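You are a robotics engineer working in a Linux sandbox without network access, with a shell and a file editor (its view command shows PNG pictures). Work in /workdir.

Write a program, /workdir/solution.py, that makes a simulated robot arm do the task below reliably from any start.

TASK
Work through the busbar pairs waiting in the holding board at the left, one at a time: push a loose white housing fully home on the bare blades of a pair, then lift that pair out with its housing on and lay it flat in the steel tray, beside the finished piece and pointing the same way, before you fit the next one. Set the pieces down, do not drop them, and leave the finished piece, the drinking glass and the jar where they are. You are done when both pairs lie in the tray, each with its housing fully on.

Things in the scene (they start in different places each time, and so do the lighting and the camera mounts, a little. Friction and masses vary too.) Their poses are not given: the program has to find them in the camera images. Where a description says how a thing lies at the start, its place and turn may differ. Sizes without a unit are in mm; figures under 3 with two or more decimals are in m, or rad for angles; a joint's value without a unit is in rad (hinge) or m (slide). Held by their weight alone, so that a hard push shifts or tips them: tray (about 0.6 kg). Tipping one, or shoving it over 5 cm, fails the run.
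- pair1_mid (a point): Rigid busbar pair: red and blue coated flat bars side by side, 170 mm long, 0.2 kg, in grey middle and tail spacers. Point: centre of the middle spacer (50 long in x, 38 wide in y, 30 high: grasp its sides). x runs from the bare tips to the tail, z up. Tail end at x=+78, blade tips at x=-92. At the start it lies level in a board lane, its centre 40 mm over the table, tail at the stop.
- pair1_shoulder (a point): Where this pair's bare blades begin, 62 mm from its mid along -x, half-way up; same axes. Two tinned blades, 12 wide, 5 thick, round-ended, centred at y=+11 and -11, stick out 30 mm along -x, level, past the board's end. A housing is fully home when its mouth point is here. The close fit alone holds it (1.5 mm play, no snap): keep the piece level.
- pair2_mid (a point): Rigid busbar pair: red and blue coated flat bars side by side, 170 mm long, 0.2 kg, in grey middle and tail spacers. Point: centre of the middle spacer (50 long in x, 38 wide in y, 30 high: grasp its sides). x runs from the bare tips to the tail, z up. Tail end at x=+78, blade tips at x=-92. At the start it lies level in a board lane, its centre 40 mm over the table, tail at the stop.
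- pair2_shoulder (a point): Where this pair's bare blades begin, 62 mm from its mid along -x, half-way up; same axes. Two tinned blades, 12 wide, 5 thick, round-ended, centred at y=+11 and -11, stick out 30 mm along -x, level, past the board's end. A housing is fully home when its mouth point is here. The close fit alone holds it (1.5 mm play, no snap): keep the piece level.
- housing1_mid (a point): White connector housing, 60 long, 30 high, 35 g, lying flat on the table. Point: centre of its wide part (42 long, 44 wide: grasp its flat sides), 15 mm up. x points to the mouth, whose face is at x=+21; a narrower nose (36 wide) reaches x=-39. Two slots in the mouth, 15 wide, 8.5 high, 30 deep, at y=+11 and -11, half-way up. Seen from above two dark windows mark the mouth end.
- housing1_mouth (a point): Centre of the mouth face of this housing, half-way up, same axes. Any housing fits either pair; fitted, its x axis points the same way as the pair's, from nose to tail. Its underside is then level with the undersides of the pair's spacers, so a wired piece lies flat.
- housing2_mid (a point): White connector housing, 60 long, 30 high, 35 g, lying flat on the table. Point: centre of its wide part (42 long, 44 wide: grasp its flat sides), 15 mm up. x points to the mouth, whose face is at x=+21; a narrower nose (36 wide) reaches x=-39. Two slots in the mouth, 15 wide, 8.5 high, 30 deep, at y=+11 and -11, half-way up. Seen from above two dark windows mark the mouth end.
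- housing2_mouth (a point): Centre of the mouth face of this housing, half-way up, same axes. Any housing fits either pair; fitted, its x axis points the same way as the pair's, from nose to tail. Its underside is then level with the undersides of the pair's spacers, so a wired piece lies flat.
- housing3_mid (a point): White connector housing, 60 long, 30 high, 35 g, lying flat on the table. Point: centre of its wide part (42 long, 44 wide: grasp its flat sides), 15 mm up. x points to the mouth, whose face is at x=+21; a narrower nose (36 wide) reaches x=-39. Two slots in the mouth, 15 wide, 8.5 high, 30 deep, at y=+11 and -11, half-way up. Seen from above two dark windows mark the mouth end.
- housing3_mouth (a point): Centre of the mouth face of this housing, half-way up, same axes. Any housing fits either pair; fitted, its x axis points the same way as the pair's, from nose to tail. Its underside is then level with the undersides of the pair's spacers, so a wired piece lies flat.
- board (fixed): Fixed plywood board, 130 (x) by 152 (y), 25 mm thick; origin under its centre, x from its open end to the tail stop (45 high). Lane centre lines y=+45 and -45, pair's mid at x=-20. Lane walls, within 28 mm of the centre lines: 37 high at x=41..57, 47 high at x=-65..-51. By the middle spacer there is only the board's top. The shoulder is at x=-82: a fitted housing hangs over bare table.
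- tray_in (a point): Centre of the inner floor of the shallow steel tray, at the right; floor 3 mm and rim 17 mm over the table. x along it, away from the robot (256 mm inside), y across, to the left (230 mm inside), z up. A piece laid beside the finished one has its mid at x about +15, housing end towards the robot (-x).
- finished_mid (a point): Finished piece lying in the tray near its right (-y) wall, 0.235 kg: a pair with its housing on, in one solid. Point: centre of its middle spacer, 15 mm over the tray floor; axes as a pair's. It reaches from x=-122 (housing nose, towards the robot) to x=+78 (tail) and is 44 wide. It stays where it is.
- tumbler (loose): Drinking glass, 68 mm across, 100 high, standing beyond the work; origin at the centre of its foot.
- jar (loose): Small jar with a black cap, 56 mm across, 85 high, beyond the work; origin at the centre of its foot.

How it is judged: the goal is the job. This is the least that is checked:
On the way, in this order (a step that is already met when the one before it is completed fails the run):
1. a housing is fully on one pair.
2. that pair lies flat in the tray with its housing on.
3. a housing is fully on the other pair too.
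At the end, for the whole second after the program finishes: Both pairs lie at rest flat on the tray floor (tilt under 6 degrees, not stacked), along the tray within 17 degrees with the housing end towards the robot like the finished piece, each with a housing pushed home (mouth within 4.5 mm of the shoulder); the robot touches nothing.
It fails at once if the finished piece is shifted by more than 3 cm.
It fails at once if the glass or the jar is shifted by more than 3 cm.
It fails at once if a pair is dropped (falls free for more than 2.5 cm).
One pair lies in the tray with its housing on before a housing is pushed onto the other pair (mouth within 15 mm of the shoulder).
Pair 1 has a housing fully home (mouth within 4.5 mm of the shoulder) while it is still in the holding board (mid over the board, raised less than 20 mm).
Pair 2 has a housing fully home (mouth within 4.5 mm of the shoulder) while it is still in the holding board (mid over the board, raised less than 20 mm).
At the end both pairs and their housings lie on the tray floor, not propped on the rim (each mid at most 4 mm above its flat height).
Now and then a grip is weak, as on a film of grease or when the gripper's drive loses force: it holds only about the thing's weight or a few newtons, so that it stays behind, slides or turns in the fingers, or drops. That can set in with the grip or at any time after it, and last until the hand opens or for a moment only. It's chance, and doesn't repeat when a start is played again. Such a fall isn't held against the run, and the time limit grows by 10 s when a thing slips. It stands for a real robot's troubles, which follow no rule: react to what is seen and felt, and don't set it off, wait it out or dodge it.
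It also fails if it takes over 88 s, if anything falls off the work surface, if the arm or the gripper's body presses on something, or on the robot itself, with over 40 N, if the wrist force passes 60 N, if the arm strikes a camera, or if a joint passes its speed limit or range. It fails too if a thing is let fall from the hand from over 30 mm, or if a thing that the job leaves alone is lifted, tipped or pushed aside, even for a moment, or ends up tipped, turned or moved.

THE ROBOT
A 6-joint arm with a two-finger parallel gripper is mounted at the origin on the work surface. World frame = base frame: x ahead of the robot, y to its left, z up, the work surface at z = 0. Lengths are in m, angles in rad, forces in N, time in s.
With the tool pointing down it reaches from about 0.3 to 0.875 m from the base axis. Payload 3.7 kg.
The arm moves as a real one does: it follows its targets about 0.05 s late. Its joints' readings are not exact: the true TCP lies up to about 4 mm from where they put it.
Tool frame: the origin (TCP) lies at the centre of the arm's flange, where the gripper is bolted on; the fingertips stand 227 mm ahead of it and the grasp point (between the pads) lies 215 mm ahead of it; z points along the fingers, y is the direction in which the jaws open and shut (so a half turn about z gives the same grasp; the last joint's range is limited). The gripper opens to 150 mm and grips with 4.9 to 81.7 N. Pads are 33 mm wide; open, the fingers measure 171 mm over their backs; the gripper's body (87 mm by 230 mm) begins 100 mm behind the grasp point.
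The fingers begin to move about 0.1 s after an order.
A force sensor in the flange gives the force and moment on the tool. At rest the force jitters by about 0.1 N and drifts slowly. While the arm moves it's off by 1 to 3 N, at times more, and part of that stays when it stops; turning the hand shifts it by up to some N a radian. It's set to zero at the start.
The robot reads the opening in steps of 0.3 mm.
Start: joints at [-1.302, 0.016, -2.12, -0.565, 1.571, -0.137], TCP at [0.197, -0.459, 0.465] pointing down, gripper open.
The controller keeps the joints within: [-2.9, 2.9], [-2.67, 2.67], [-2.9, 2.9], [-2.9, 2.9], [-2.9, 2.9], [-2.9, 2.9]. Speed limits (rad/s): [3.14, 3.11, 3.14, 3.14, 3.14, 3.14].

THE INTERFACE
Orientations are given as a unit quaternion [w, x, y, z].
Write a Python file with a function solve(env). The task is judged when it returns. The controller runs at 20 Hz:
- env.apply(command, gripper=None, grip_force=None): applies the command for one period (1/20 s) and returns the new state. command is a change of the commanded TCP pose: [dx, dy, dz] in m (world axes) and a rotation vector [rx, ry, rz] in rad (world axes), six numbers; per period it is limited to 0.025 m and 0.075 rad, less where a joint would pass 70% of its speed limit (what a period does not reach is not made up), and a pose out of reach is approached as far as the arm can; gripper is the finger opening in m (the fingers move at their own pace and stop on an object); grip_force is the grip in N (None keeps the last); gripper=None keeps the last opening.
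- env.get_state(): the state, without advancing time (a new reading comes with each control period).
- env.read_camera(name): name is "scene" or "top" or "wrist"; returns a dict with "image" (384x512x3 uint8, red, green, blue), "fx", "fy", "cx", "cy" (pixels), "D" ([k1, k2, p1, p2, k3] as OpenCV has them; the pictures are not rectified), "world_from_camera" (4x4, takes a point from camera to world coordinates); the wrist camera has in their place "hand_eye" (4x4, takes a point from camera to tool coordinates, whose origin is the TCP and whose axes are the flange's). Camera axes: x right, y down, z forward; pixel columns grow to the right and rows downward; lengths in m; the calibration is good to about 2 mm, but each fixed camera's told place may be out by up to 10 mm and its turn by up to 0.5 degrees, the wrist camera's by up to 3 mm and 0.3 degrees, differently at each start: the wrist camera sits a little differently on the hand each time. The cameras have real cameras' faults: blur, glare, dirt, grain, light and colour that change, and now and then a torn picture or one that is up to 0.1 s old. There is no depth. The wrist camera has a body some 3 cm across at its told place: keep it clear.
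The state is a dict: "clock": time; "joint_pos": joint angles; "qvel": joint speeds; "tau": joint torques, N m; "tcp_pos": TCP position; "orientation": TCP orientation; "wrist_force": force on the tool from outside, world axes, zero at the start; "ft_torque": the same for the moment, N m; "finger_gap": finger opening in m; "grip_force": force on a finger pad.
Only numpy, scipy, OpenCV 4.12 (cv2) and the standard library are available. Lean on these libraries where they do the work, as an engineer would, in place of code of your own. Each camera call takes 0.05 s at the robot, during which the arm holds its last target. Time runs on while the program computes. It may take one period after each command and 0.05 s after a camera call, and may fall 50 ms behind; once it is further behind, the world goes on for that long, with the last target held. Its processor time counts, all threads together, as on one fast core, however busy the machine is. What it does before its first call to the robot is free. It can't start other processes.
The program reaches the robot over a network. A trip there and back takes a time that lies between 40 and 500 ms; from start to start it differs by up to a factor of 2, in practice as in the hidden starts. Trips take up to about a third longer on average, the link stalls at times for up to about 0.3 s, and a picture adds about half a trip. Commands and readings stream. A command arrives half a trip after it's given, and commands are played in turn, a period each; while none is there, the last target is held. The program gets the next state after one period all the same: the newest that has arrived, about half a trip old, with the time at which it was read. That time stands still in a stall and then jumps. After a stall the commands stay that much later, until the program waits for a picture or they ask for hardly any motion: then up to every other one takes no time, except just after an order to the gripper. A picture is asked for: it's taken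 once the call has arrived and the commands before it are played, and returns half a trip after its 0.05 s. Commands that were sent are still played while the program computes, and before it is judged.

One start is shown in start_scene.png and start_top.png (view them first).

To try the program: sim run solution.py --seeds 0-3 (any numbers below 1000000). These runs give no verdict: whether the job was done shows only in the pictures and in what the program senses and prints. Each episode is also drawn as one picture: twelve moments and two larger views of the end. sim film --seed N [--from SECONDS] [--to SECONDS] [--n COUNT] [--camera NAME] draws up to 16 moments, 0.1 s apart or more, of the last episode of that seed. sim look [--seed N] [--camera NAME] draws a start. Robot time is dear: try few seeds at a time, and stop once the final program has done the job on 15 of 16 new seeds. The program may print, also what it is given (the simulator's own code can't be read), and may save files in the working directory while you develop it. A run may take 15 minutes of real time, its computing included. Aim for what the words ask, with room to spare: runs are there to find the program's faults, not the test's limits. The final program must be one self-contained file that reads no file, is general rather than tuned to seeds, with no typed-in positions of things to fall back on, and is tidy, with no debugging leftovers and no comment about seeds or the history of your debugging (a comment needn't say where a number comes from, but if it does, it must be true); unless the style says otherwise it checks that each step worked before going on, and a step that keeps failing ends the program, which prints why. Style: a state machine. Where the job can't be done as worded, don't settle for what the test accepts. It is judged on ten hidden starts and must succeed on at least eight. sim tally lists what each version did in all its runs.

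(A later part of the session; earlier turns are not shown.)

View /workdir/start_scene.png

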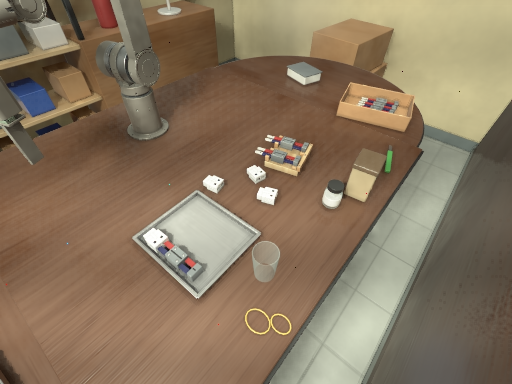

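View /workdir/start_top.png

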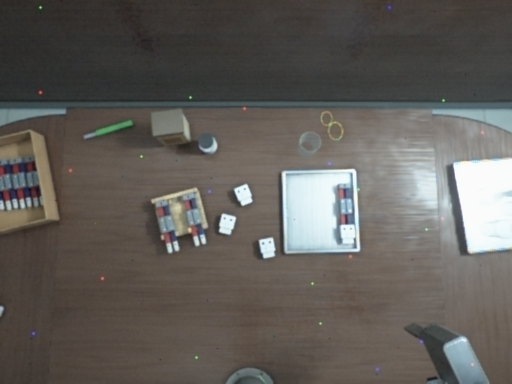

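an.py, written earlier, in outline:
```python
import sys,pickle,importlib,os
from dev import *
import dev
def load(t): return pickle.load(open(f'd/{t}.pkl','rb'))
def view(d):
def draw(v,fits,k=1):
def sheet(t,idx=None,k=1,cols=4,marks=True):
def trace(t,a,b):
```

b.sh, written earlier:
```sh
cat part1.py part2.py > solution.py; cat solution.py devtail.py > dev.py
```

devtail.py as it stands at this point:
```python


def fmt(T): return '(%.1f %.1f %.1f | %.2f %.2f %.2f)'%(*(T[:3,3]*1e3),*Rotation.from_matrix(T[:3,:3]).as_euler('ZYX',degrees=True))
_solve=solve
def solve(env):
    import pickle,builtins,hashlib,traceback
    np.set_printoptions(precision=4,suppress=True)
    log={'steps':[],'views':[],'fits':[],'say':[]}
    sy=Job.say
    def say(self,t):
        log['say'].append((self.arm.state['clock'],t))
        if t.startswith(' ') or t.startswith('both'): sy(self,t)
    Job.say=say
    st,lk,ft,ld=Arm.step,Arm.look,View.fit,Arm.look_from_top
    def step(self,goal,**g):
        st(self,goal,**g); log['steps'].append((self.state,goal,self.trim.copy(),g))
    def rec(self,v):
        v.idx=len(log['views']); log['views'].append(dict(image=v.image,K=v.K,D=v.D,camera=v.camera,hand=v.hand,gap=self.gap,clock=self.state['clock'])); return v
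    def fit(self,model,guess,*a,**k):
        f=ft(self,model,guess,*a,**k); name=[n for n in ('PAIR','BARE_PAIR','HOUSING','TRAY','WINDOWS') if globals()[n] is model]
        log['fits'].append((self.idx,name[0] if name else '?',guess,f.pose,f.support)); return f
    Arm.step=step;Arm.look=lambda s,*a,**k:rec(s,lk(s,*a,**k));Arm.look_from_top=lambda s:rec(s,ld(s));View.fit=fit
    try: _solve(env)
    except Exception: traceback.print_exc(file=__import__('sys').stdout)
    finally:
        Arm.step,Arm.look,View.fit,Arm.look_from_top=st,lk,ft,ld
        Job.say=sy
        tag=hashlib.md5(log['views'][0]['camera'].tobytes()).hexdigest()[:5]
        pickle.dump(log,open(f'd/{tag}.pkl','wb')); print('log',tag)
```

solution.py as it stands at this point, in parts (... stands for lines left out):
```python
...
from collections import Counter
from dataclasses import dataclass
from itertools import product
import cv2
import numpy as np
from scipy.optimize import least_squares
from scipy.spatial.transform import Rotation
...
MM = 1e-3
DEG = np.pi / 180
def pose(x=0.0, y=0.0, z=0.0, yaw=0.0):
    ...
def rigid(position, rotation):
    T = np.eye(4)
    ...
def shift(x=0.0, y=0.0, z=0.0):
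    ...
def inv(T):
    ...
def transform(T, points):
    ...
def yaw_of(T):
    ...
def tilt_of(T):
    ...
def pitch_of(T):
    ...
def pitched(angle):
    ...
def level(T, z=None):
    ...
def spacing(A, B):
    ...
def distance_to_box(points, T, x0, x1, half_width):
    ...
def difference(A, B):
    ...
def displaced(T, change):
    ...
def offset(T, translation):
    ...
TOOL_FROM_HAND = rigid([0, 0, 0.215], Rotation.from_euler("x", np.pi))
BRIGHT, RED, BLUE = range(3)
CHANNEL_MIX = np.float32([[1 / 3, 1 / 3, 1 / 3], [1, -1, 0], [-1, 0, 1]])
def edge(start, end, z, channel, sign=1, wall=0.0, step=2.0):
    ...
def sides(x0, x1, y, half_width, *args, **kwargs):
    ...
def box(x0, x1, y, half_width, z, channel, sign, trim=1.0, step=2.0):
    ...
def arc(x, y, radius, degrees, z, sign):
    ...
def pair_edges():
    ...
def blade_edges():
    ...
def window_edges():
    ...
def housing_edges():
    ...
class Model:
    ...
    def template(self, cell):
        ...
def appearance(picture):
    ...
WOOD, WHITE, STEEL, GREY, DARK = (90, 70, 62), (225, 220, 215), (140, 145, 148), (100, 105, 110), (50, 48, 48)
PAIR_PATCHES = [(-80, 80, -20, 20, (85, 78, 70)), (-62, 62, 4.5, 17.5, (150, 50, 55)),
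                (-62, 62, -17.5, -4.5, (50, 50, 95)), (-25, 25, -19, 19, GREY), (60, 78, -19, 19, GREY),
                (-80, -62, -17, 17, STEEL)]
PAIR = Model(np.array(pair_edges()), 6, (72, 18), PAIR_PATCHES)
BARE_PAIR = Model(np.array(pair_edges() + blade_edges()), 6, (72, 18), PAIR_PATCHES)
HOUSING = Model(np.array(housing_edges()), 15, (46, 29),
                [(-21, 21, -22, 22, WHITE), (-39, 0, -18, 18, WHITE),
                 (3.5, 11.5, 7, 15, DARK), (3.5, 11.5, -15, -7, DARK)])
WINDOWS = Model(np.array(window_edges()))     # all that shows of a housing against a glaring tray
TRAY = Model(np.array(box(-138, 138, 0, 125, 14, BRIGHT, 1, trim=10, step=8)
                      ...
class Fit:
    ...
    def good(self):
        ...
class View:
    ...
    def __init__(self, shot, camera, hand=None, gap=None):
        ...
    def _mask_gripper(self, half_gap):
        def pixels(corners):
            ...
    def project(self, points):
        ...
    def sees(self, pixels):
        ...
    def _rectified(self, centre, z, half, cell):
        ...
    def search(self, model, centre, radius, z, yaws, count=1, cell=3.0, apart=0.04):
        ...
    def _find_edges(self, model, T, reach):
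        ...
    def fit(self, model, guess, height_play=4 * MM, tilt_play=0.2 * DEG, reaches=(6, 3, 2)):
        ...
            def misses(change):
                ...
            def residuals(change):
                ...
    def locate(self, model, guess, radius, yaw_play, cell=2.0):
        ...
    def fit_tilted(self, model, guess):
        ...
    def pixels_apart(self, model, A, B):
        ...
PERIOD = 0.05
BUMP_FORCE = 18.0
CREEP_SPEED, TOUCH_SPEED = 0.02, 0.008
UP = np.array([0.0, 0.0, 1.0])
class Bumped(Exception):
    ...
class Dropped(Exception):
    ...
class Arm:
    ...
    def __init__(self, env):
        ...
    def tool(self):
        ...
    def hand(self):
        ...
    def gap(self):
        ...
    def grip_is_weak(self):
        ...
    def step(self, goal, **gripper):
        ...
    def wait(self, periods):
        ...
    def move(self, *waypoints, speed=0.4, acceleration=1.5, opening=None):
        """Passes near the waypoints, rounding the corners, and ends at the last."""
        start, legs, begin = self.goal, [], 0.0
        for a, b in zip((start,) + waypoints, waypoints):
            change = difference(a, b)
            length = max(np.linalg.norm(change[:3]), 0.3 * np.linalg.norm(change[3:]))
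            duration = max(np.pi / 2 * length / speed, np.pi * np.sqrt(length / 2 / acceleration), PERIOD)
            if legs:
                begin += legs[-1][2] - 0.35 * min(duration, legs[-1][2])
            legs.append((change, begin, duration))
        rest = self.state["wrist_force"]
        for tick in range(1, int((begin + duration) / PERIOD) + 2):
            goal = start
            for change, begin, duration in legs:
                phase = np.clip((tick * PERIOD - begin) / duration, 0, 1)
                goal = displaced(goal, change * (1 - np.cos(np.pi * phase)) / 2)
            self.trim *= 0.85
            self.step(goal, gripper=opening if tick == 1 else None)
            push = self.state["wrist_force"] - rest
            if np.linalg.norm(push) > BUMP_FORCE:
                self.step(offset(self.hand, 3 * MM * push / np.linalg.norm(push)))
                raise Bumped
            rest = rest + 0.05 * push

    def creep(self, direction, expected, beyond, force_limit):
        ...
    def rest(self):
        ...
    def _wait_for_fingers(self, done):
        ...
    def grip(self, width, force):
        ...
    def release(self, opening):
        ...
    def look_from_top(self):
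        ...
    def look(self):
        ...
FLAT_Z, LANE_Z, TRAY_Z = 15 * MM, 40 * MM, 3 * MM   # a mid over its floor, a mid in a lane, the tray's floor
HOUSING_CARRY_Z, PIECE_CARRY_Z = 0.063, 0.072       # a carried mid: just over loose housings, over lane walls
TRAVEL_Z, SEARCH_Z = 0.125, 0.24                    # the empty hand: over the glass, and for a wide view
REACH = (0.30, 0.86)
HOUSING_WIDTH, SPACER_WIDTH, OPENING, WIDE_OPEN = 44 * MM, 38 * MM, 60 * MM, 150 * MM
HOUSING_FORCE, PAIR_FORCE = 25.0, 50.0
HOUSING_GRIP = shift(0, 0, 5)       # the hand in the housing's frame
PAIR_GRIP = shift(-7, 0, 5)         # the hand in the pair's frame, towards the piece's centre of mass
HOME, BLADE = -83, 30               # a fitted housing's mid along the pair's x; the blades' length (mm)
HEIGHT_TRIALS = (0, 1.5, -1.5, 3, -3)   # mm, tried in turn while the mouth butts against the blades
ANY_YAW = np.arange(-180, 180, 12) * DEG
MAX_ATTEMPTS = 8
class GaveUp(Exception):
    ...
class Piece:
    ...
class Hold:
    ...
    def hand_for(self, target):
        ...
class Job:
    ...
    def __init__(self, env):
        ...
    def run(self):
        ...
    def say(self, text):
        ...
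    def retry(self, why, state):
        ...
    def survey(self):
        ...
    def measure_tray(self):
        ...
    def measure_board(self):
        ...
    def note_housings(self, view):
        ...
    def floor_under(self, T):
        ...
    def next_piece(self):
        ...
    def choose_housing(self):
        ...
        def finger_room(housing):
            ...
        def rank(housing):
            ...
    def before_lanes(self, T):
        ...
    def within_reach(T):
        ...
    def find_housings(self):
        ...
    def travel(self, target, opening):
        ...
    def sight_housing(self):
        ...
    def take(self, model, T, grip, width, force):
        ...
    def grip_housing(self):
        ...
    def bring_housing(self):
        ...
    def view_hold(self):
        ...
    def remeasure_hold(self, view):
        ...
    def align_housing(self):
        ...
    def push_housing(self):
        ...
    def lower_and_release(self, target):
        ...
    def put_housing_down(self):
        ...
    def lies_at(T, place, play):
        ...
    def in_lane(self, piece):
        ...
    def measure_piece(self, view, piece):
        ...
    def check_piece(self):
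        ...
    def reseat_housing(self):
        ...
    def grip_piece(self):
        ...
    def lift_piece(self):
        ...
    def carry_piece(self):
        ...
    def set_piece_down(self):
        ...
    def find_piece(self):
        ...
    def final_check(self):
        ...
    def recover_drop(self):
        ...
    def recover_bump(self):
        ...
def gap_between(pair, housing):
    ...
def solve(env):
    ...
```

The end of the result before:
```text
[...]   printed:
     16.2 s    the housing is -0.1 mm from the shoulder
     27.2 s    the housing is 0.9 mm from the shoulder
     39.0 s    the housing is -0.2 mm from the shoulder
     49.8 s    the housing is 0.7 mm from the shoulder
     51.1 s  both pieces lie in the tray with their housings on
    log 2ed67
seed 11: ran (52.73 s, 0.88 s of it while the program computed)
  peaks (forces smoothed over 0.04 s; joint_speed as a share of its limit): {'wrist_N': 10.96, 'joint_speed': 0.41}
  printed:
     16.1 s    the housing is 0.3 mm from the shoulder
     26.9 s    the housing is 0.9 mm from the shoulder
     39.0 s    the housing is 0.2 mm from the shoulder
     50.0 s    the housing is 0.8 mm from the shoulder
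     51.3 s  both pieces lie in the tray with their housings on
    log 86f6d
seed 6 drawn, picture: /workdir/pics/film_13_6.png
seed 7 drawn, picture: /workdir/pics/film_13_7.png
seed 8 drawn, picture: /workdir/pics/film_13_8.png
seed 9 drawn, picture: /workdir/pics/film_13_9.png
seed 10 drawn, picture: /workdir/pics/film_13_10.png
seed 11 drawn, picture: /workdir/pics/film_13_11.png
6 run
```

```bash
cd /workdir; cat > inj.py <<'E'

_solve2=solve
def solve(env):
    cur={'state':None,'n':0,'count':Counter(),'job':None}
    sy=Job.say
    def say(self,t):
        cur['job']=self
        if t[0]!=' ':
            cur['state']=t;cur['n']=0;cur['count'][t]+=1
            for st,k,tick,kind,arg in FAULTS:
                if st==t and k==cur['count'][t] and kind=='height': self.hold.height+=arg*MM;print('INJECT height')
        sy(self,t)
    Job.say=say
    class Env:
        left=0
        def __getattr__(s,n): return getattr(env,n)
        def apply(s,c,gripper=None,grip_force=None):
            cur['n']+=1
            if s.left:
                s.left-=1
                if not s.left and gripper is None: gripper=0.0
            for st,k,tick,kind,arg in FAULTS:
                if st==cur['state'] and k==cur['count'][st] and tick==cur['n']:
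                    if kind=='open': gripper=cur['job'].arm.gap+0.002;s.left=arg;print('INJECT open',st)
                    if kind=='pull':
                        import copy
                        print('INJECT pull');d=-cur['job'].piece.pose[:3,0]*MM
                        for _ in range(arg): env.apply(np.r_[d,0,0,0]);cur['job'].arm.goal=offset(cur['job'].arm.goal,d);cur['job'].arm.sent=offset(cur['job'].arm.sent,d)
            return env.apply(c,gripper=gripper,grip_force=grip_force)
    try: _solve2(Env())
    finally: Job.say=sy
E
mk(){ (cat dev.py; echo "FAULTS=$2"; cat inj.py) > $1; }
mk fa.py "[('align_housing',1,0,'height',3.0),('carry_piece',1,22,'open',8)]"
mk fb.py "[('bring_housing',1,34,'open',8),('lift_piece',1,22,'open',2)]"
sim run fa.py --seeds 7; sim run fb.py --seeds 8
```

```text
seed 7: ran (50.87 s, 0.88 s of it while the program computed)
  peaks (forces smoothed over 0.04 s; joint_speed as a share of its limit): {'wrist_N': 12.66, 'joint_speed': 0.35}
  printed:
     15.6 s    the housing is 0.3 mm from the shoulder
     25.9 s    the housing is 0.6 mm from the shoulder
     37.5 s    the housing is -0.0 mm from the shoulder
     48.2 s    the housing is 0.5 mm from the shoulder
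     49.5 s  both pieces lie in the tray with their housings on
    log 79fa1
seed 7 drawn, picture: /workdir/pics/film_14_7.png
1 run
seed 8: ran (52.2 s, 0.85 s of it while the program computed)
  peaks (forces smoothed over 0.04 s; joint_speed as a share of its limit): {'wrist_N': 14.87, 'joint_speed': 0.32}
  printed:
      8.4 s    the grip is weak
     16.5 s    the housing is 0.5 mm from the shoulder
     27.1 s    the housing is 1.4 mm from the shoulder
     30.7 s    the grip is weak
     39.4 s    the housing is 0.3 mm from the shoulder
     49.4 s    the housing is 1.2 mm from the shoulder
     50.8 s  both pieces lie in the tray with their housings on
    log 5b0bb
seed 8 drawn, picture: /workdir/pics/film_15_8.png
1 run
```

```bash
cd /workdir; sed -i "s/if t.startswith(' ') or/if 'FAULTS' in globals() or t.startswith(' ') or/" devtail.py; sh b.sh
cat > mk.sh <<'E'
(cat dev.py; echo "FAULTS=$2"; cat inj.py) > $1
E
sh mk.sh fa.py "[('align_housing',1,0,'height',3.0),('carry_piece',1,22,'open',8)]"
sh mk.sh fb.py "[('bring_housing',1,30,'open',8),('lift_piece',1,22,'open',2)]"
sim run fa.py --seeds 7 | tr -s ' \n' ' '; echo; sim run fb.py --seeds 8 | tr -s ' \n' ' '
```

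```text
seed 7: ran (68.33 s, 1.21 s of it while the program computed) peaks (forces smoothed over 0.04 s; joint_speed as a share of its limit): {'wrist_N': 20.8, 'joint_speed': 0.4} printed: 0.0 s survey 0.1 s measure_tray 2.3 s measure_board 4.6 s next_piece 4.6 s choose_housing 4.6 s sight_housing 6.4 s grip_housing 8.1 s bring_housing INJECT height 9.9 s align_housing 10.8 s push_housing 12.7 s the hand met something 12.7 s recover_bump 13.7 s put_housing_down 15.7 s sight_housing 17.1 s grip_housing 18.9 s bring_housing 19.7 s align_housing 20.4 s push_housing 23.7 s check_piece 24.9 s the housing is 0.3 mm from the shoulder 24.9 s grip_piece 26.8 s lift_piece 28.1 s carry_piece INJECT open carry_piece 29.8 s the fingers lost their hold 29.8 s recover_drop 30.3 s find_piece 31.8 s check_piece 33.5 s the housing is 1.9 mm from the shoulder 33.5 s grip_piece 35.4 s lift_piece 37.1 s carry_piece 39.6 s set_piece_down 41.9 s check_piece 43.2 s the housing is 1.7 mm from the shoulder 43.2 s next_piece 43.2 s choose_housing 43.2 s sight_housing 45.6 s grip_housing 47.4 s bring_housing 49.6 s align_housing 50.4 s push_housing 53.8 s check_piece 55.0 s the housing is -0.1 mm from the shoulder 55.0 s grip_piece 56.9 s lift_piece 58.2 s carry_piece 62.1 s set_piece_down 64.4 s check_piece 65.7 s the housing is 0.5 mm from the shoulder 65.7 s next_piece 65.7 s final_check 66.9 s both pieces lie in the tray with their housings on log 79fa1 seed 7 drawn, picture: /workdir/pics/film_16_7.png 1 run 
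seed 8: ran (62.4 s, 0.97 s of it while the program computed) peaks (forces smoothed over 0.04 s; joint_speed as a share of its limit): {'wrist_N': 13.74, 'joint_speed': 0.32} printed: 0.0 s survey 0.1 s measure_tray 2.8 s measure_board 4.8 s next_piece 4.8 s choose_housing 4.8 s sight_housing 6.7 s grip_housing 8.5 s bring_housing 9.9 s align_housing 10.7 s push_housing 14.1 s check_piece 15.5 s the housing is 0.5 mm from the shoulder 15.5 s grip_piece 17.4 s lift_piece INJECT open lift_piece 19.1 s the fingers lost their hold 19.1 s recover_drop 19.6 s check_piece 21.8 s the housing is 3.5 mm from the shoulder 21.8 s grip_piece 23.9 s lift_piece 25.6 s carry_piece 28.5 s set_piece_down 30.6 s check_piece 32.9 s the housing is 2.9 mm from the shoulder 32.9 s reseat_housing 35.1 s push_housing 36.6 s check_piece 38.1 s the housing is 0.7 mm from the shoulder 38.1 s next_piece 38.1 s choose_housing 38.1 s sight_housing 40.1 s grip_housing 41.8 s bring_housing 44.0 s align_housing 44.8 s push_housing 48.2 s check_piece 49.6 s the housing is 0.2 mm from the shoulder 49.6 s grip_piece 51.5 s lift_piece 53.0 s carry_piece 55.9 s set_piece_down 58.2 s check_piece 59.6 s the housing is 1.3 mm from the shoulder 59.6 s next_piece 59.6 s final_check 61.0 s both pieces lie in the tray with their housings on log 5b0bb seed 8 drawn, picture: /workdir/pics/film_17_8.png 1 run
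```

```bash
cd /workdir; python3 -c "
from an import *
trace('79fa1',11.2,13.2)
L=load('5b0bb')
for f in L['fits']:
    if 19<L['views'][f[0]]['clock']<24: print(f[0],f[1],fmt(f[3]),round(f[4],2))
L=load('79fa1');idx=[i for i,v in enumerate(L['views']) if 10<v['clock']<18 or 28<v['clock']<38]
sheet('79fa1',idx);a=cv2.imread('m.png')
L=load('5b0bb');idx=[i for i,v in enumerate(L['views']) if 19<v['clock']<24 or 31<v['clock']<39]
sheet('5b0bb',idx);cv2.imwrite('m.png',np.vstack([a,cv2.imread('m.png')]))
"
```

View /workdir/m.png

```text
11.22 [429.37 211.88  43.07] err [-1.28 -0.06  0.94] [ 0.02 -0.16  0.01] trim [-0.    0.07 -0.37] F [-3.21  1.4   0.09] M [0.06 0.06 0.04] 43.9 25.0 
11.28 [430.36 211.8   43.07] err [-1.24 -0.06  0.85] [ 0.01 -0.15  0.01] trim [-0.    0.08 -0.5 ] F [-2.53  1.12 -0.03] M [0.05 0.05 0.02] 43.9 25.0 
11.32 [431.36 211.72  43.07] err [-1.11 -0.08  0.69] [ 0.   -0.12  0.  ] trim [-0.    0.09 -0.61] F [-2.33  0.69 -0.15] M [0.05 0.04 0.03] 43.9 25.0 
11.37 [432.36 211.64  43.07] err [-1.2  -0.11  0.54] [-0.01 -0.1  -0.  ] trim [-0.    0.1  -0.71] F [-2.26  0.75 -0.6 ] M [0.04 0.04 0.03] 43.9 25.0 
11.37 [433.35 211.56  43.07] err [-2.2  -0.11  0.54] [-0.01 -0.1  -0.  ] trim [-0.    0.11 -0.78] F [-2.26  0.75 -0.6 ] M [0.04 0.04 0.03] 43.9 25.0 
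11.37 [433.35 211.56  43.07] err [-2.2  -0.11  0.54] [-0.01 -0.1  -0.  ] trim [-0.    0.11 -0.78] F [-2.26  0.75 -0.6 ] M [0.04 0.04 0.03] 43.9 25.0 
11.37 [433.35 211.56  43.07] err [-2.2  -0.11  0.54] [-0.01 -0.1  -0.  ] trim [-0.    0.11 -0.78] F [-2.26  0.75 -0.6 ] M [0.04 0.04 0.03] 43.9 25.0 
11.37 [433.35 211.56  43.07] err [-2.2  -0.11  0.54] [-0.01 -0.1  -0.  ] trim [-0.    0.11 -0.78] F [-2.26  0.75 -0.6 ] M [0.04 0.04 0.03] 43.9 25.0 
11.63 [433.35 211.56  43.07] err [ 0.06 -0.07  0.17] [-0.   -0.04 -0.02] trim [-0.    0.11 -0.78] F [-1.68  0.33 -0.36] M [0.02 0.03 0.03] 43.9 25.0 
11.68 [434.35 211.48  43.07] err [-0.98 -0.09  0.13] [-0.   -0.03 -0.02] trim [-0.    0.12 -0.8 ] F [-1.69  0.42 -0.43] M [0.04 0.04 0.02] 43.9 25.0 
11.73 [435.35 211.4   43.07] err [-2.13 -0.2  -0.13] [-0.02  0.04  0.  ] trim [-0.    0.13 -0.82] F [-2.06  0.25 -0.47] M [0.02 0.04 0.03] 43.9 25.0 
11.78 [436.34 211.32  43.07] err [-2.95 -0.25 -0.25] [-0.03  0.06  0.01] trim [-0.    0.16 -0.8 ] F [-1.81  0.81 -0.48] M [0.03 0.02 0.03] 43.9 25.0 
11.82 [437.34 211.24  43.07] err [-3.76 -0.21 -0.22] [-0.03  0.05  0.  ] trim [-0.    0.19 -0.77] F [-2.02  0.84 -0.58] M [0.03 0.03 0.03] 43.9 25.0 
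11.88 [438.34 211.16  43.07] err [-4.54 -0.21 -0.28] [-0.03  0.07  0.01] trim [-0.    0.21 -0.74] F [-2.84  1.12 -0.7 ] M [0.03 0.08 0.03] 43.9 25.0 
11.93 [439.33 211.08  43.07] err [-4.71 -0.21 -0.34] [-0.03  0.09  0.02] trim [-0.    0.24 -0.7 ] F [-2.33  0.69 -0.64] M [0.02 0.06 0.03] 43.9 25.0 
11.93 [440.33 211.    43.07] err [-5.71 -0.21 -0.34] [-0.03  0.09  0.02] trim [-0.    0.26 -0.65] F [-2.33  0.69 -0.64] M [0.02 0.06 0.03] 43.9 25.0 
12.03 [440.33 211.    43.07] err [-3.26 -0.04 -0.21] [-0.01  0.06  0.01] trim [-0.    0.26 -0.65] F [-2.99  1.13 -0.46] M [0.05 0.24 0.03] 43.9 25.0 
12.07 [441.33 210.92  43.07] err [-3.4   0.02 -0.28] [0.   0.07 0.01] trim [-0.    0.26 -0.63] F [-7.57  0.22  1.88] M [-0.09  1.2   0.02] 43.9 25.0 
12.12 [441.33 210.92  43.07] err [-3.21  0.09 -0.62] [0.02 0.17 0.01] trim [-0.    0.26 -0.63] F [-12.18  -0.49   5.77] M [-0.26  2.28  0.  ] 43.9 25.0 
12.18 [441.33 210.92  43.07] err [-3.12  0.12 -0.96] [0.03 0.27 0.03] trim [-0.    0.26 -0.63] F [-16.73  -1.08   8.14] M [-0.38  3.22 -0.01] 43.9 25.0 
12.22 [441.33 210.92  43.07] err [-3.04  0.17 -1.33] [0.04 0.37 0.04] trim [-0.    0.26 -0.63] F [-19.3   -0.87   8.9 ] M [-0.39  3.96 -0.01] 43.9 25.0 
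12.28 [441.33 210.92  43.07] err [-3.02  0.21 -1.59] [0.04 0.43 0.05] trim [-0.    0.26 -0.63] F [-19.72  -0.97   9.96] M [-0.41  4.12 -0.01] 43.9 25.0 
12.32 [441.33 210.92  43.07] err [-3.03  0.21 -1.61] [0.04 0.43 0.05] trim [-0.    0.26 -0.63] F [-19.67  -0.77   8.79] M [-0.34  4.05 -0.01] 43.9 25.0 
12.54 [440.65 210.98  43.07] err [-2.37  0.22 -1.62] [0.05 0.44 0.05] trim [-0.    0.22 -0.53] F [-19.96  -0.89   8.43] M [-0.36  4.08 -0.01] 43.9 25.0 {'gripper': None}
12.58 [438.76 211.14  43.07] err [-0.48  0.21 -1.62] [0.05 0.44 0.05] trim [-0.    0.19 -0.45] F [-19.23  -0.64   8.35] M [-0.29  3.93 -0.01] 43.9 25.0 {'gripper': None}
12.64 [436.06 211.37  43.07] err [ 2.07  0.15 -1.56] [0.05 0.4  0.06] trim [-0.    0.16 -0.39] F [-10.17   1.86   3.86] M [0.17 1.97 0.03] 43.9 25.0 {'gripper': None}
12.68 [433.1  211.63  43.07] err [ 4.73 -0.13 -1.27] [0.02 0.27 0.02] trim [-0.    0.14 -0.33] F [-2.13  2.48 -0.38] M [0.16 0.17 0.05] 43.9 25.0 {'gripper': None}
12.73 [440.48 211.33  40.47] err [-3.8  -0.85  1.86] [-0.05 -0.18 -0.07] trim [-0.    0.14 -0.33] F [-1.66  1.56 -0.04] M [ 0.05 -0.04  0.03] 43.9 25.0 
12.78 [440.48 211.33  40.47] err [-5.58 -1.02  1.52] [-0.06 -0.12 -0.06] trim [-0.    0.14 -0.33] F [-5.39  0.84  0.41] M [-0.03  0.35  0.03] 43.9 25.0 
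12.84 [440.48 211.33  40.47] err [-2.26 -0.54 -0.01] [-0.05  0.1   0.05] trim [-0.    0.14 -0.33] F [-24.54  -0.71  12.32] M [-0.94  5.36 -0.14] 43.9 25.1 
12.88 [440.48 211.33  40.47] err [-1.64 -0.21 -1.02] [-0.02  0.29  0.01] trim [-0.    0.14 -0.33] F [-20.79  -0.43   7.95] M [-0.56  4.23 -0.04] 43.9 25.0 
12.93 [440.48 211.33  40.47] err [-1.84 -0.08 -1.39] [0.   0.35 0.01] trim [-0.    0.14 -0.33] F [-14.48   0.75  -0.36] M [-0.12  2.75  0.01] 43.9 25.0 
12.98 [440.48 211.33  40.47] err [-1.86 -0.09 -1.4 ] [-0.    0.35  0.01] trim [-0.    0.14 -0.33] F [-13.85   1.04  -0.37] M [-0.06  2.65  0.  ] 43.9 25.0 
13.03 [440.48 211.33  40.47] err [-1.86 -0.08 -1.4 ] [-0.    0.35  0.01] trim [-0.    0.14 -0.33] F [-13.96   1.22  -0.3 ] M [-0.07  2.66  0.01] 43.9 25.0 
13.08 [440.48 211.33  41.09] err [-1.86 -0.09 -2.02] [-0.    0.35  0.01] trim [-0.    0.12 -0.28] F [-13.92   1.01  -0.18] M [-0.06  2.65  0.  ] 43.9 25.0 {'gripper': None}
13.13 [440.48 211.33  42.8 ] err [-1.87 -0.1  -3.75] [-0.    0.35  0.01] trim [-0.    0.1  -0.24] F [-13.15   1.1   -0.12] M [-0.04  2.46  0.01] 43.9 25.0 {'gripper': None}
13.18 [440.48 211.33  45.27] err [-1.97 -0.21 -5.94] [-0.03  0.38  0.01] trim [-0.    0.08 -0.2 ] F [-7.94  1.66 -1.22] M [0.1  1.3  0.03] 43.9 25.0 {'gripper': None}
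10 PAIR (619.0 189.5 62.3 | 15.21 -0.10 -0.23) 0.42
11 PAIR (613.2 187.3 44.3 | 15.10 -0.02 -0.07) 0.96
11 PAIR (614.1 187.2 45.5 | 14.87 -6.09 -1.93) 1.0
11 HOUSING (531.7 164.7 35.0 | 12.64 -9.78 -1.45) 0.81
12 PAIR (612.9 186.9 44.3 | 15.03 -0.03 -0.05) 0.95
12 PAIR (614.2 187.0 45.8 | 14.87 -6.50 -1.72) 0.98
12 HOUSING (531.5 164.4 34.7 | 12.57 -9.72 -1.49) 0.87
13 PAIR (613.7 187.0 45.3 | 14.64 -6.49 -1.68) 0.98
```

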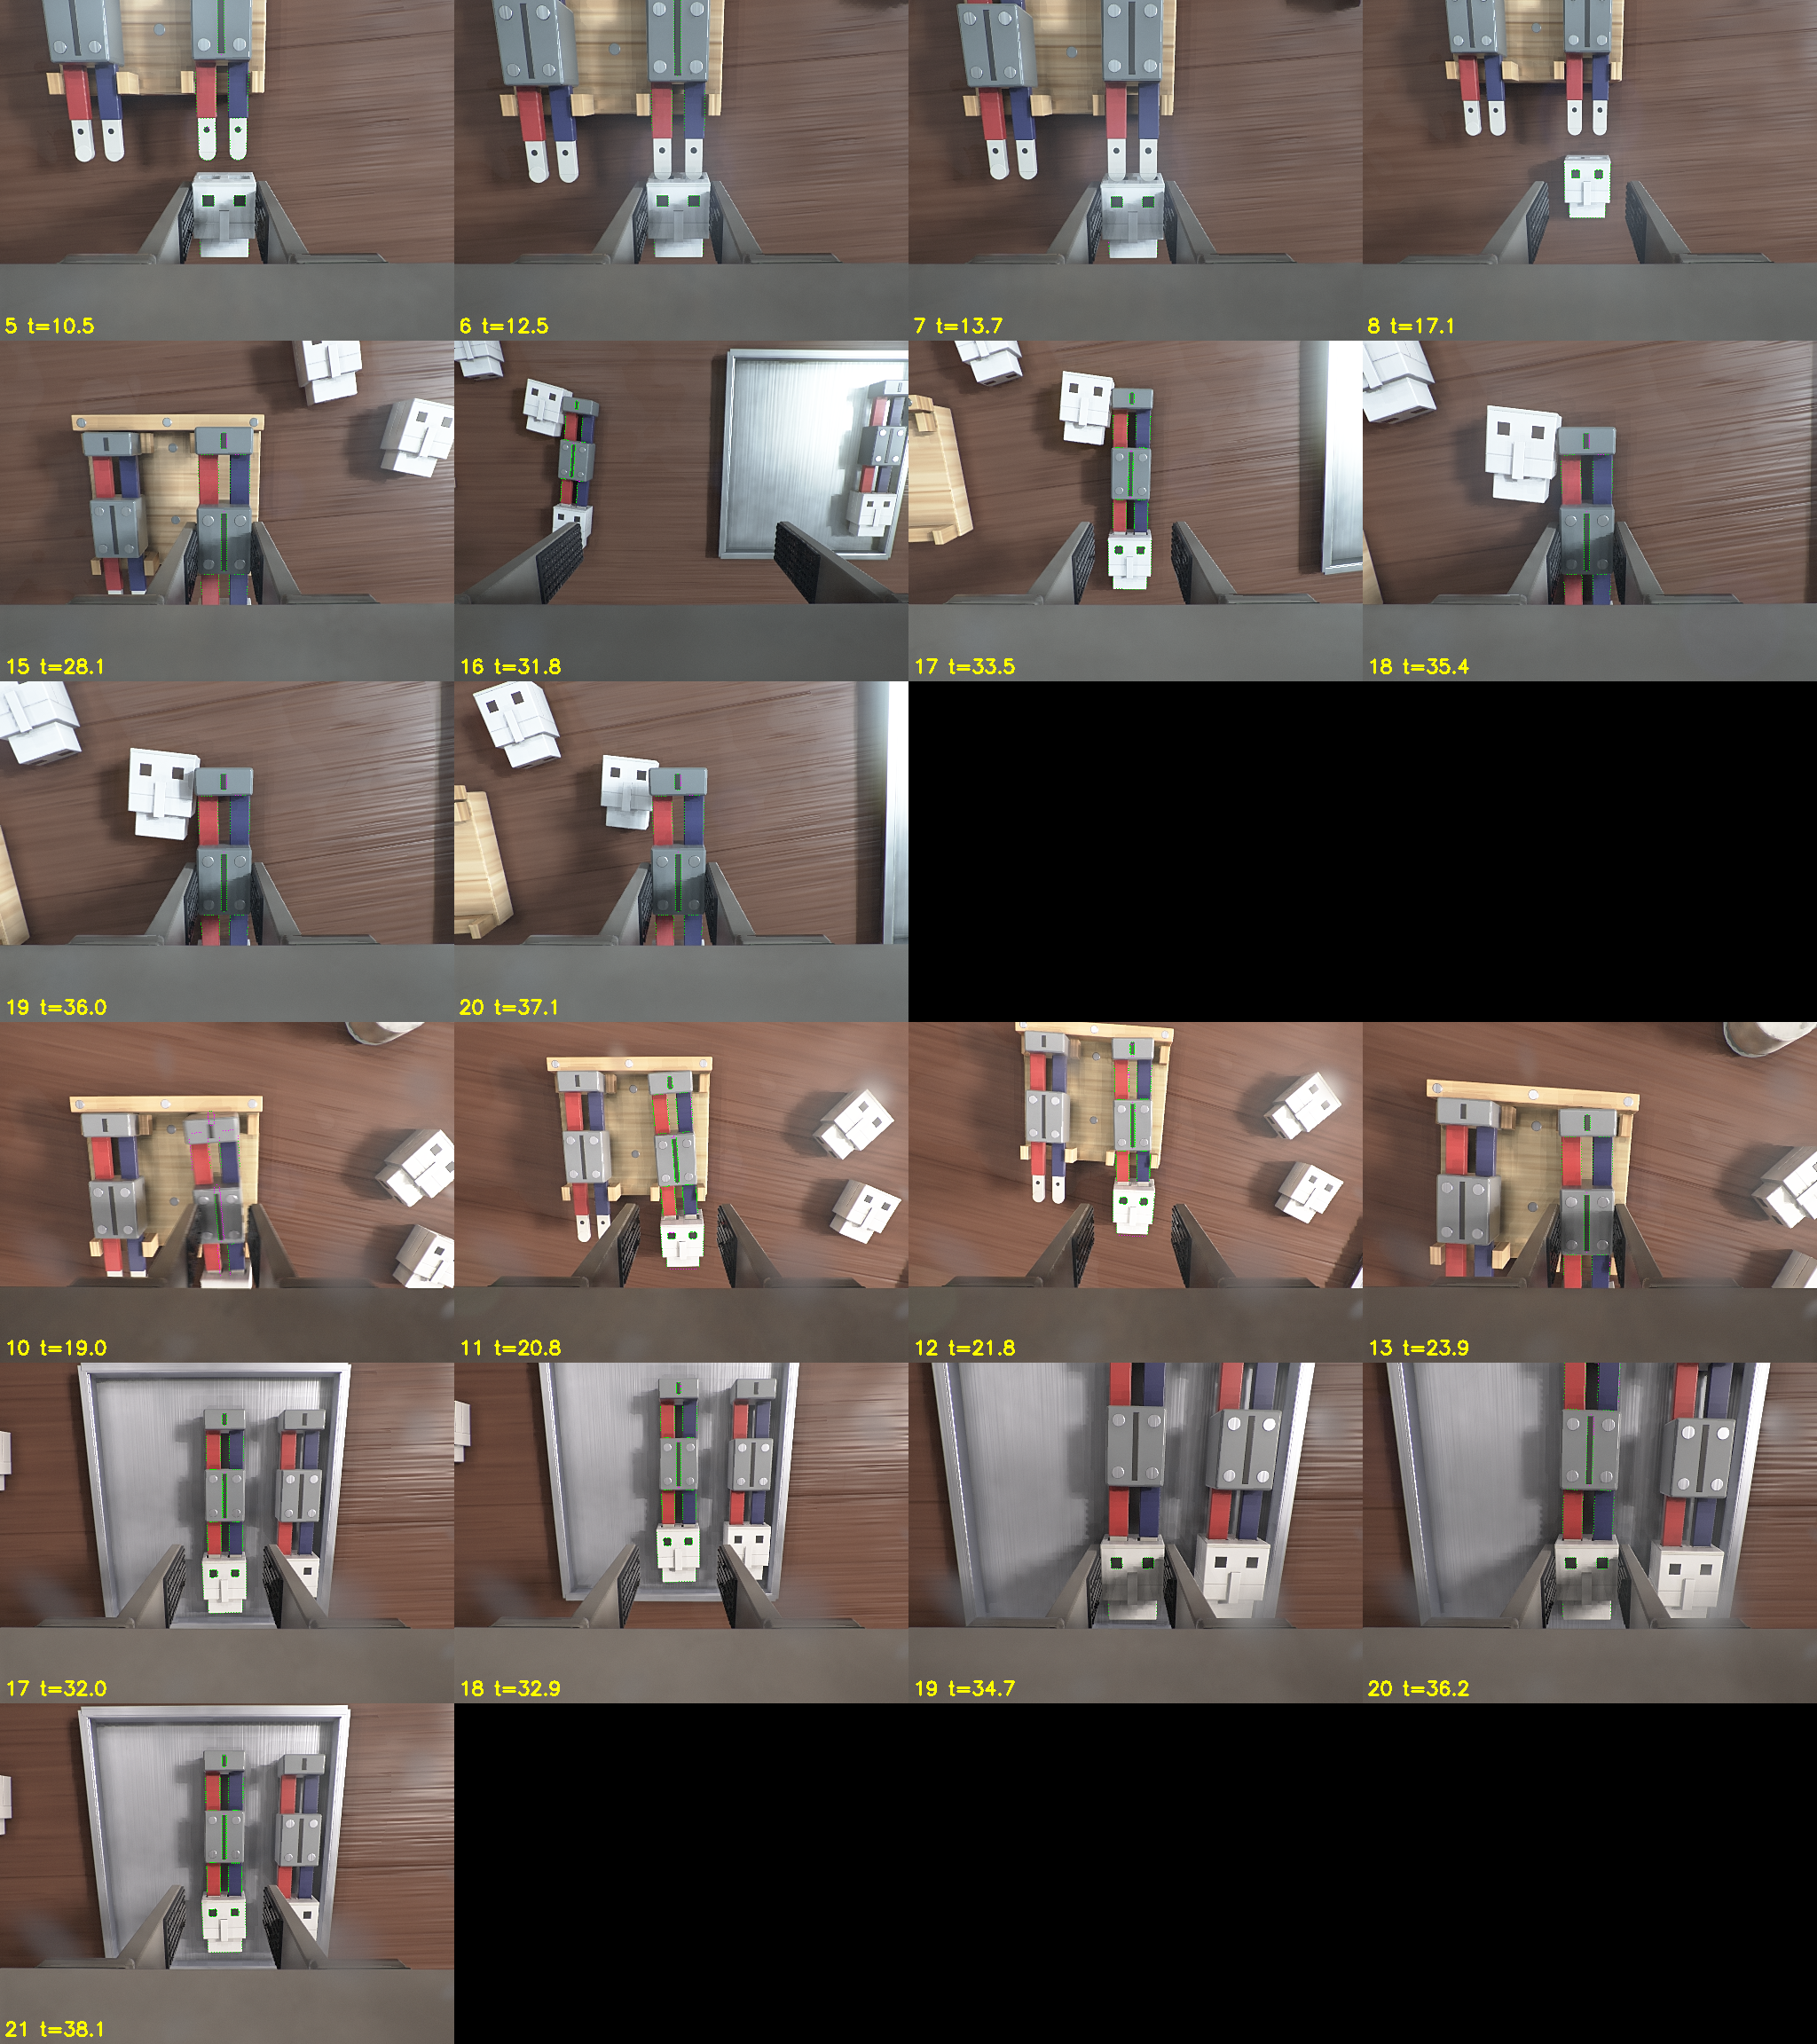

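```bash
cd /workdir; python3 - <<'E'
def sub(s,a,b):
    assert s.count(a)==1,(s.count(a),a)
    return s.replace(a,b)
s=open('part2.py').read()
s=sub(s,'''            self.trim *= 0.85
''','''            heading = goal[:3, 3] - self.goal[:3, 3]
            self.trim *= 0.85
''')
s=sub(s,"if np.linalg.norm(push) > BUMP_FORCE:","if np.linalg.norm(push) > BUMP_FORCE and push @ heading < 0:")
open('part2.py','w').write(s)
s=open('inj.py').read()
s=sub(s,"        sy(self,t)\n",'''                if st==t and k==cur['count'][t] and kind=='turn':
                    a=self.arm;w=a.held_width;a.release(w+.012);a.move(a.goal@pitched(arg*DEG));a.rest();a.grip(w,a.grip_ordered);print('INJECT turn')
                if st==t and k==cur['count'][t] and kind=='shake':
                    a=self.arm;g=a.goal;a.move(g@shift(-10,-arg,50)@pitched(-45*DEG));a.wait(10);a.move(g);print('INJECT shake')
        sy(self,t)
''')
open('inj.py','w').write(s)
E
sh b.sh
sh mk.sh fa.py "[('align_housing',1,0,'height',3.0),('lift_piece',1,0,'turn',14),('bring_housing',2,24,'open',8)]"
sh mk.sh fb.py "[('carry_piece',1,0,'shake',0)]"
sh mk.sh fc.py "[('bring_housing',1,0,'turn',8),('carry_piece',2,44,'open',8)]"
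sim run fa.py --seeds 9 | tr -s ' \n' ' '; echo; sim run fb.py --seeds 10 | tr -s ' \n' ' '; echo; sim run fc.py --seeds 11 | tr -s ' \n' ' '
```

```text
seed 9: ran (70.0 s, 1.12 s of it while the program computed) peaks (forces smoothed over 0.04 s; joint_speed as a share of its limit): {'wrist_N': 16.79, 'joint_speed': 0.51} printed: 0.0 s survey 0.1 s measure_tray 2.8 s measure_board 4.7 s next_piece 4.7 s choose_housing 4.7 s sight_housing 6.5 s grip_housing 8.3 s bring_housing INJECT height 10.2 s align_housing 11.6 s push_housing 13.2 s the housing is blocked 31.1 mm short 13.2 s align_housing 13.8 s push_housing 16.9 s check_piece 18.1 s the housing is -0.2 mm from the shoulder 18.1 s grip_piece INJECT turn 21.6 s lift_piece 24.1 s the piece is not held firmly 24.1 s set_piece_down 26.2 s check_piece 27.4 s the housing is -1.2 mm from the shoulder 27.4 s grip_piece 29.3 s lift_piece 31.1 s carry_piece 34.4 s set_piece_down 36.4 s check_piece 37.9 s the housing is 0.9 mm from the shoulder 37.9 s next_piece 37.9 s choose_housing 37.9 s sight_housing 40.1 s grip_housing 41.8 s bring_housing INJECT open bring_housing 43.6 s the fingers lost their hold 43.6 s recover_drop 44.1 s find_housings 45.9 s choose_housing 45.9 s sight_housing 47.4 s grip_housing 49.1 s bring_housing 50.5 s align_housing 51.8 s push_housing 55.1 s check_piece 56.3 s the housing is 0.1 mm from the shoulder 56.3 s grip_piece 58.4 s lift_piece 60.0 s carry_piece 63.5 s set_piece_down 65.8 s check_piece 67.3 s the housing is 0.6 mm from the shoulder 67.3 s next_piece 67.3 s final_check 68.6 s both pieces lie in the tray with their housings on log 8940a seed 9 drawn, picture: /workdir/pics/film_18_9.png 1 run 
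seed 10: stopped at 55.23 s: the force at the wrist passed 60 N (55.23 s, 2.02 s of it while the program computed) peaks (forces smoothed over 0.04 s; joint_speed as a share of its limit): {'wrist_N': 60.22, 'joint_speed': 0.7} printed: 0.0 s survey 0.1 s measure_tray 2.8 s measure_board 4.9 s next_piece 4.9 s choose_housing 4.9 s sight_housing 6.8 s grip_housing 8.5 s bring_housing 10.5 s align_housing 11.4 s push_housing 14.9 s check_piece 16.2 s the housing is -0.1 mm from the shoulder 16.2 s grip_piece 18.1 s lift_piece INJECT shake 22.3 s carry_piece 25.8 s set_piece_down 28.0 s check_piece 30.5 s the pair has no housing on 30.5 s grip_piece 33.0 s lift_piece 34.9 s carry_piece 37.9 s set_piece_down 40.0 s check_piece 42.4 s the pair has no housing on 42.4 s choose_housing 42.4 s sight_housing 44.4 s grip_housing 46.1 s bring_housing 48.0 s align_housing 48.9 s push_housing 50.6 s the hand met something 50.6 s recover_bump 51.1 s the hand met something 51.1 s recover_bump 52.2 s put_housing_down 54.9 s sight_housing 55.1 s the hand met something 55.1 s recover_bump log 2ed67 seed 10 drawn, picture: /workdir/pics/film_19_10.png 1 run 
seed 11: ran (87.42 s, 7.91 s of it while the program computed) peaks (forces smoothed over 0.04 s; joint_speed as a share of its limit): {'wrist_N': 16.0, 'joint_speed': 0.46} printed: 0.0 s survey 0.1 s measure_tray 2.5 s measure_board 4.8 s next_piece 4.8 s choose_housing 4.8 s sight_housing 6.5 s grip_housing INJECT turn 9.8 s bring_housing 11.6 s align_housing 12.4 s the housing moved in the fingers 12.4 s put_housing_down 14.6 s sight_housing 16.0 s grip_housing 17.8 s bring_housing 18.6 s align_housing 20.0 s push_housing 23.5 s check_piece 24.7 s the housing is -0.0 mm from the shoulder 24.7 s grip_piece 26.6 s lift_piece 28.2 s carry_piece 31.9 s set_piece_down 34.1 s check_piece 35.5 s the housing is 0.9 mm from the shoulder 35.5 s next_piece 35.5 s choose_housing 35.5 s sight_housing 37.5 s grip_housing 39.2 s bring_housing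 41.5 s align_housing 42.9 s push_housing 46.4 s check_piece 47.7 s the housing is 0.2 mm from the shoulder 47.7 s grip_piece 49.5 s lift_piece 50.4 s the piece is not held firmly 50.4 s set_piece_down 52.2 s check_piece 53.4 s the housing is 0.1 mm from the shoulder 53.4 s grip_piece 55.3 s lift_piece 56.8 s carry_piece INJECT open carry_piece 59.6 s the fingers lost their hold 59.6 s recover_drop 60.2 s find_piece 61.7 s the piece is not in sight 61.7 s find_piece 63.4 s the piece is not in sight 63.4 s find_piece 65.5 s check_piece 68.8 s the piece is not where it was 68.8 s find_piece 70.0 s check_piece 73.1 s the piece is not where it was 73.1 s find_piece 74.5 s the piece is not in sight 74.5 s find_piece 76.5 s check_piece 79.8 s the piece is not where it was 79.8 s find_piece 81.0 s check_piece 83.9 s the piece is not where it was 83.9 s find_piece 85.3 s the piece is not in sight Stopped: step 'find_piece' keeps failing. log 86f6d seed 11 drawn, picture: /workdir/pics/film_20_11.png 1 run
```

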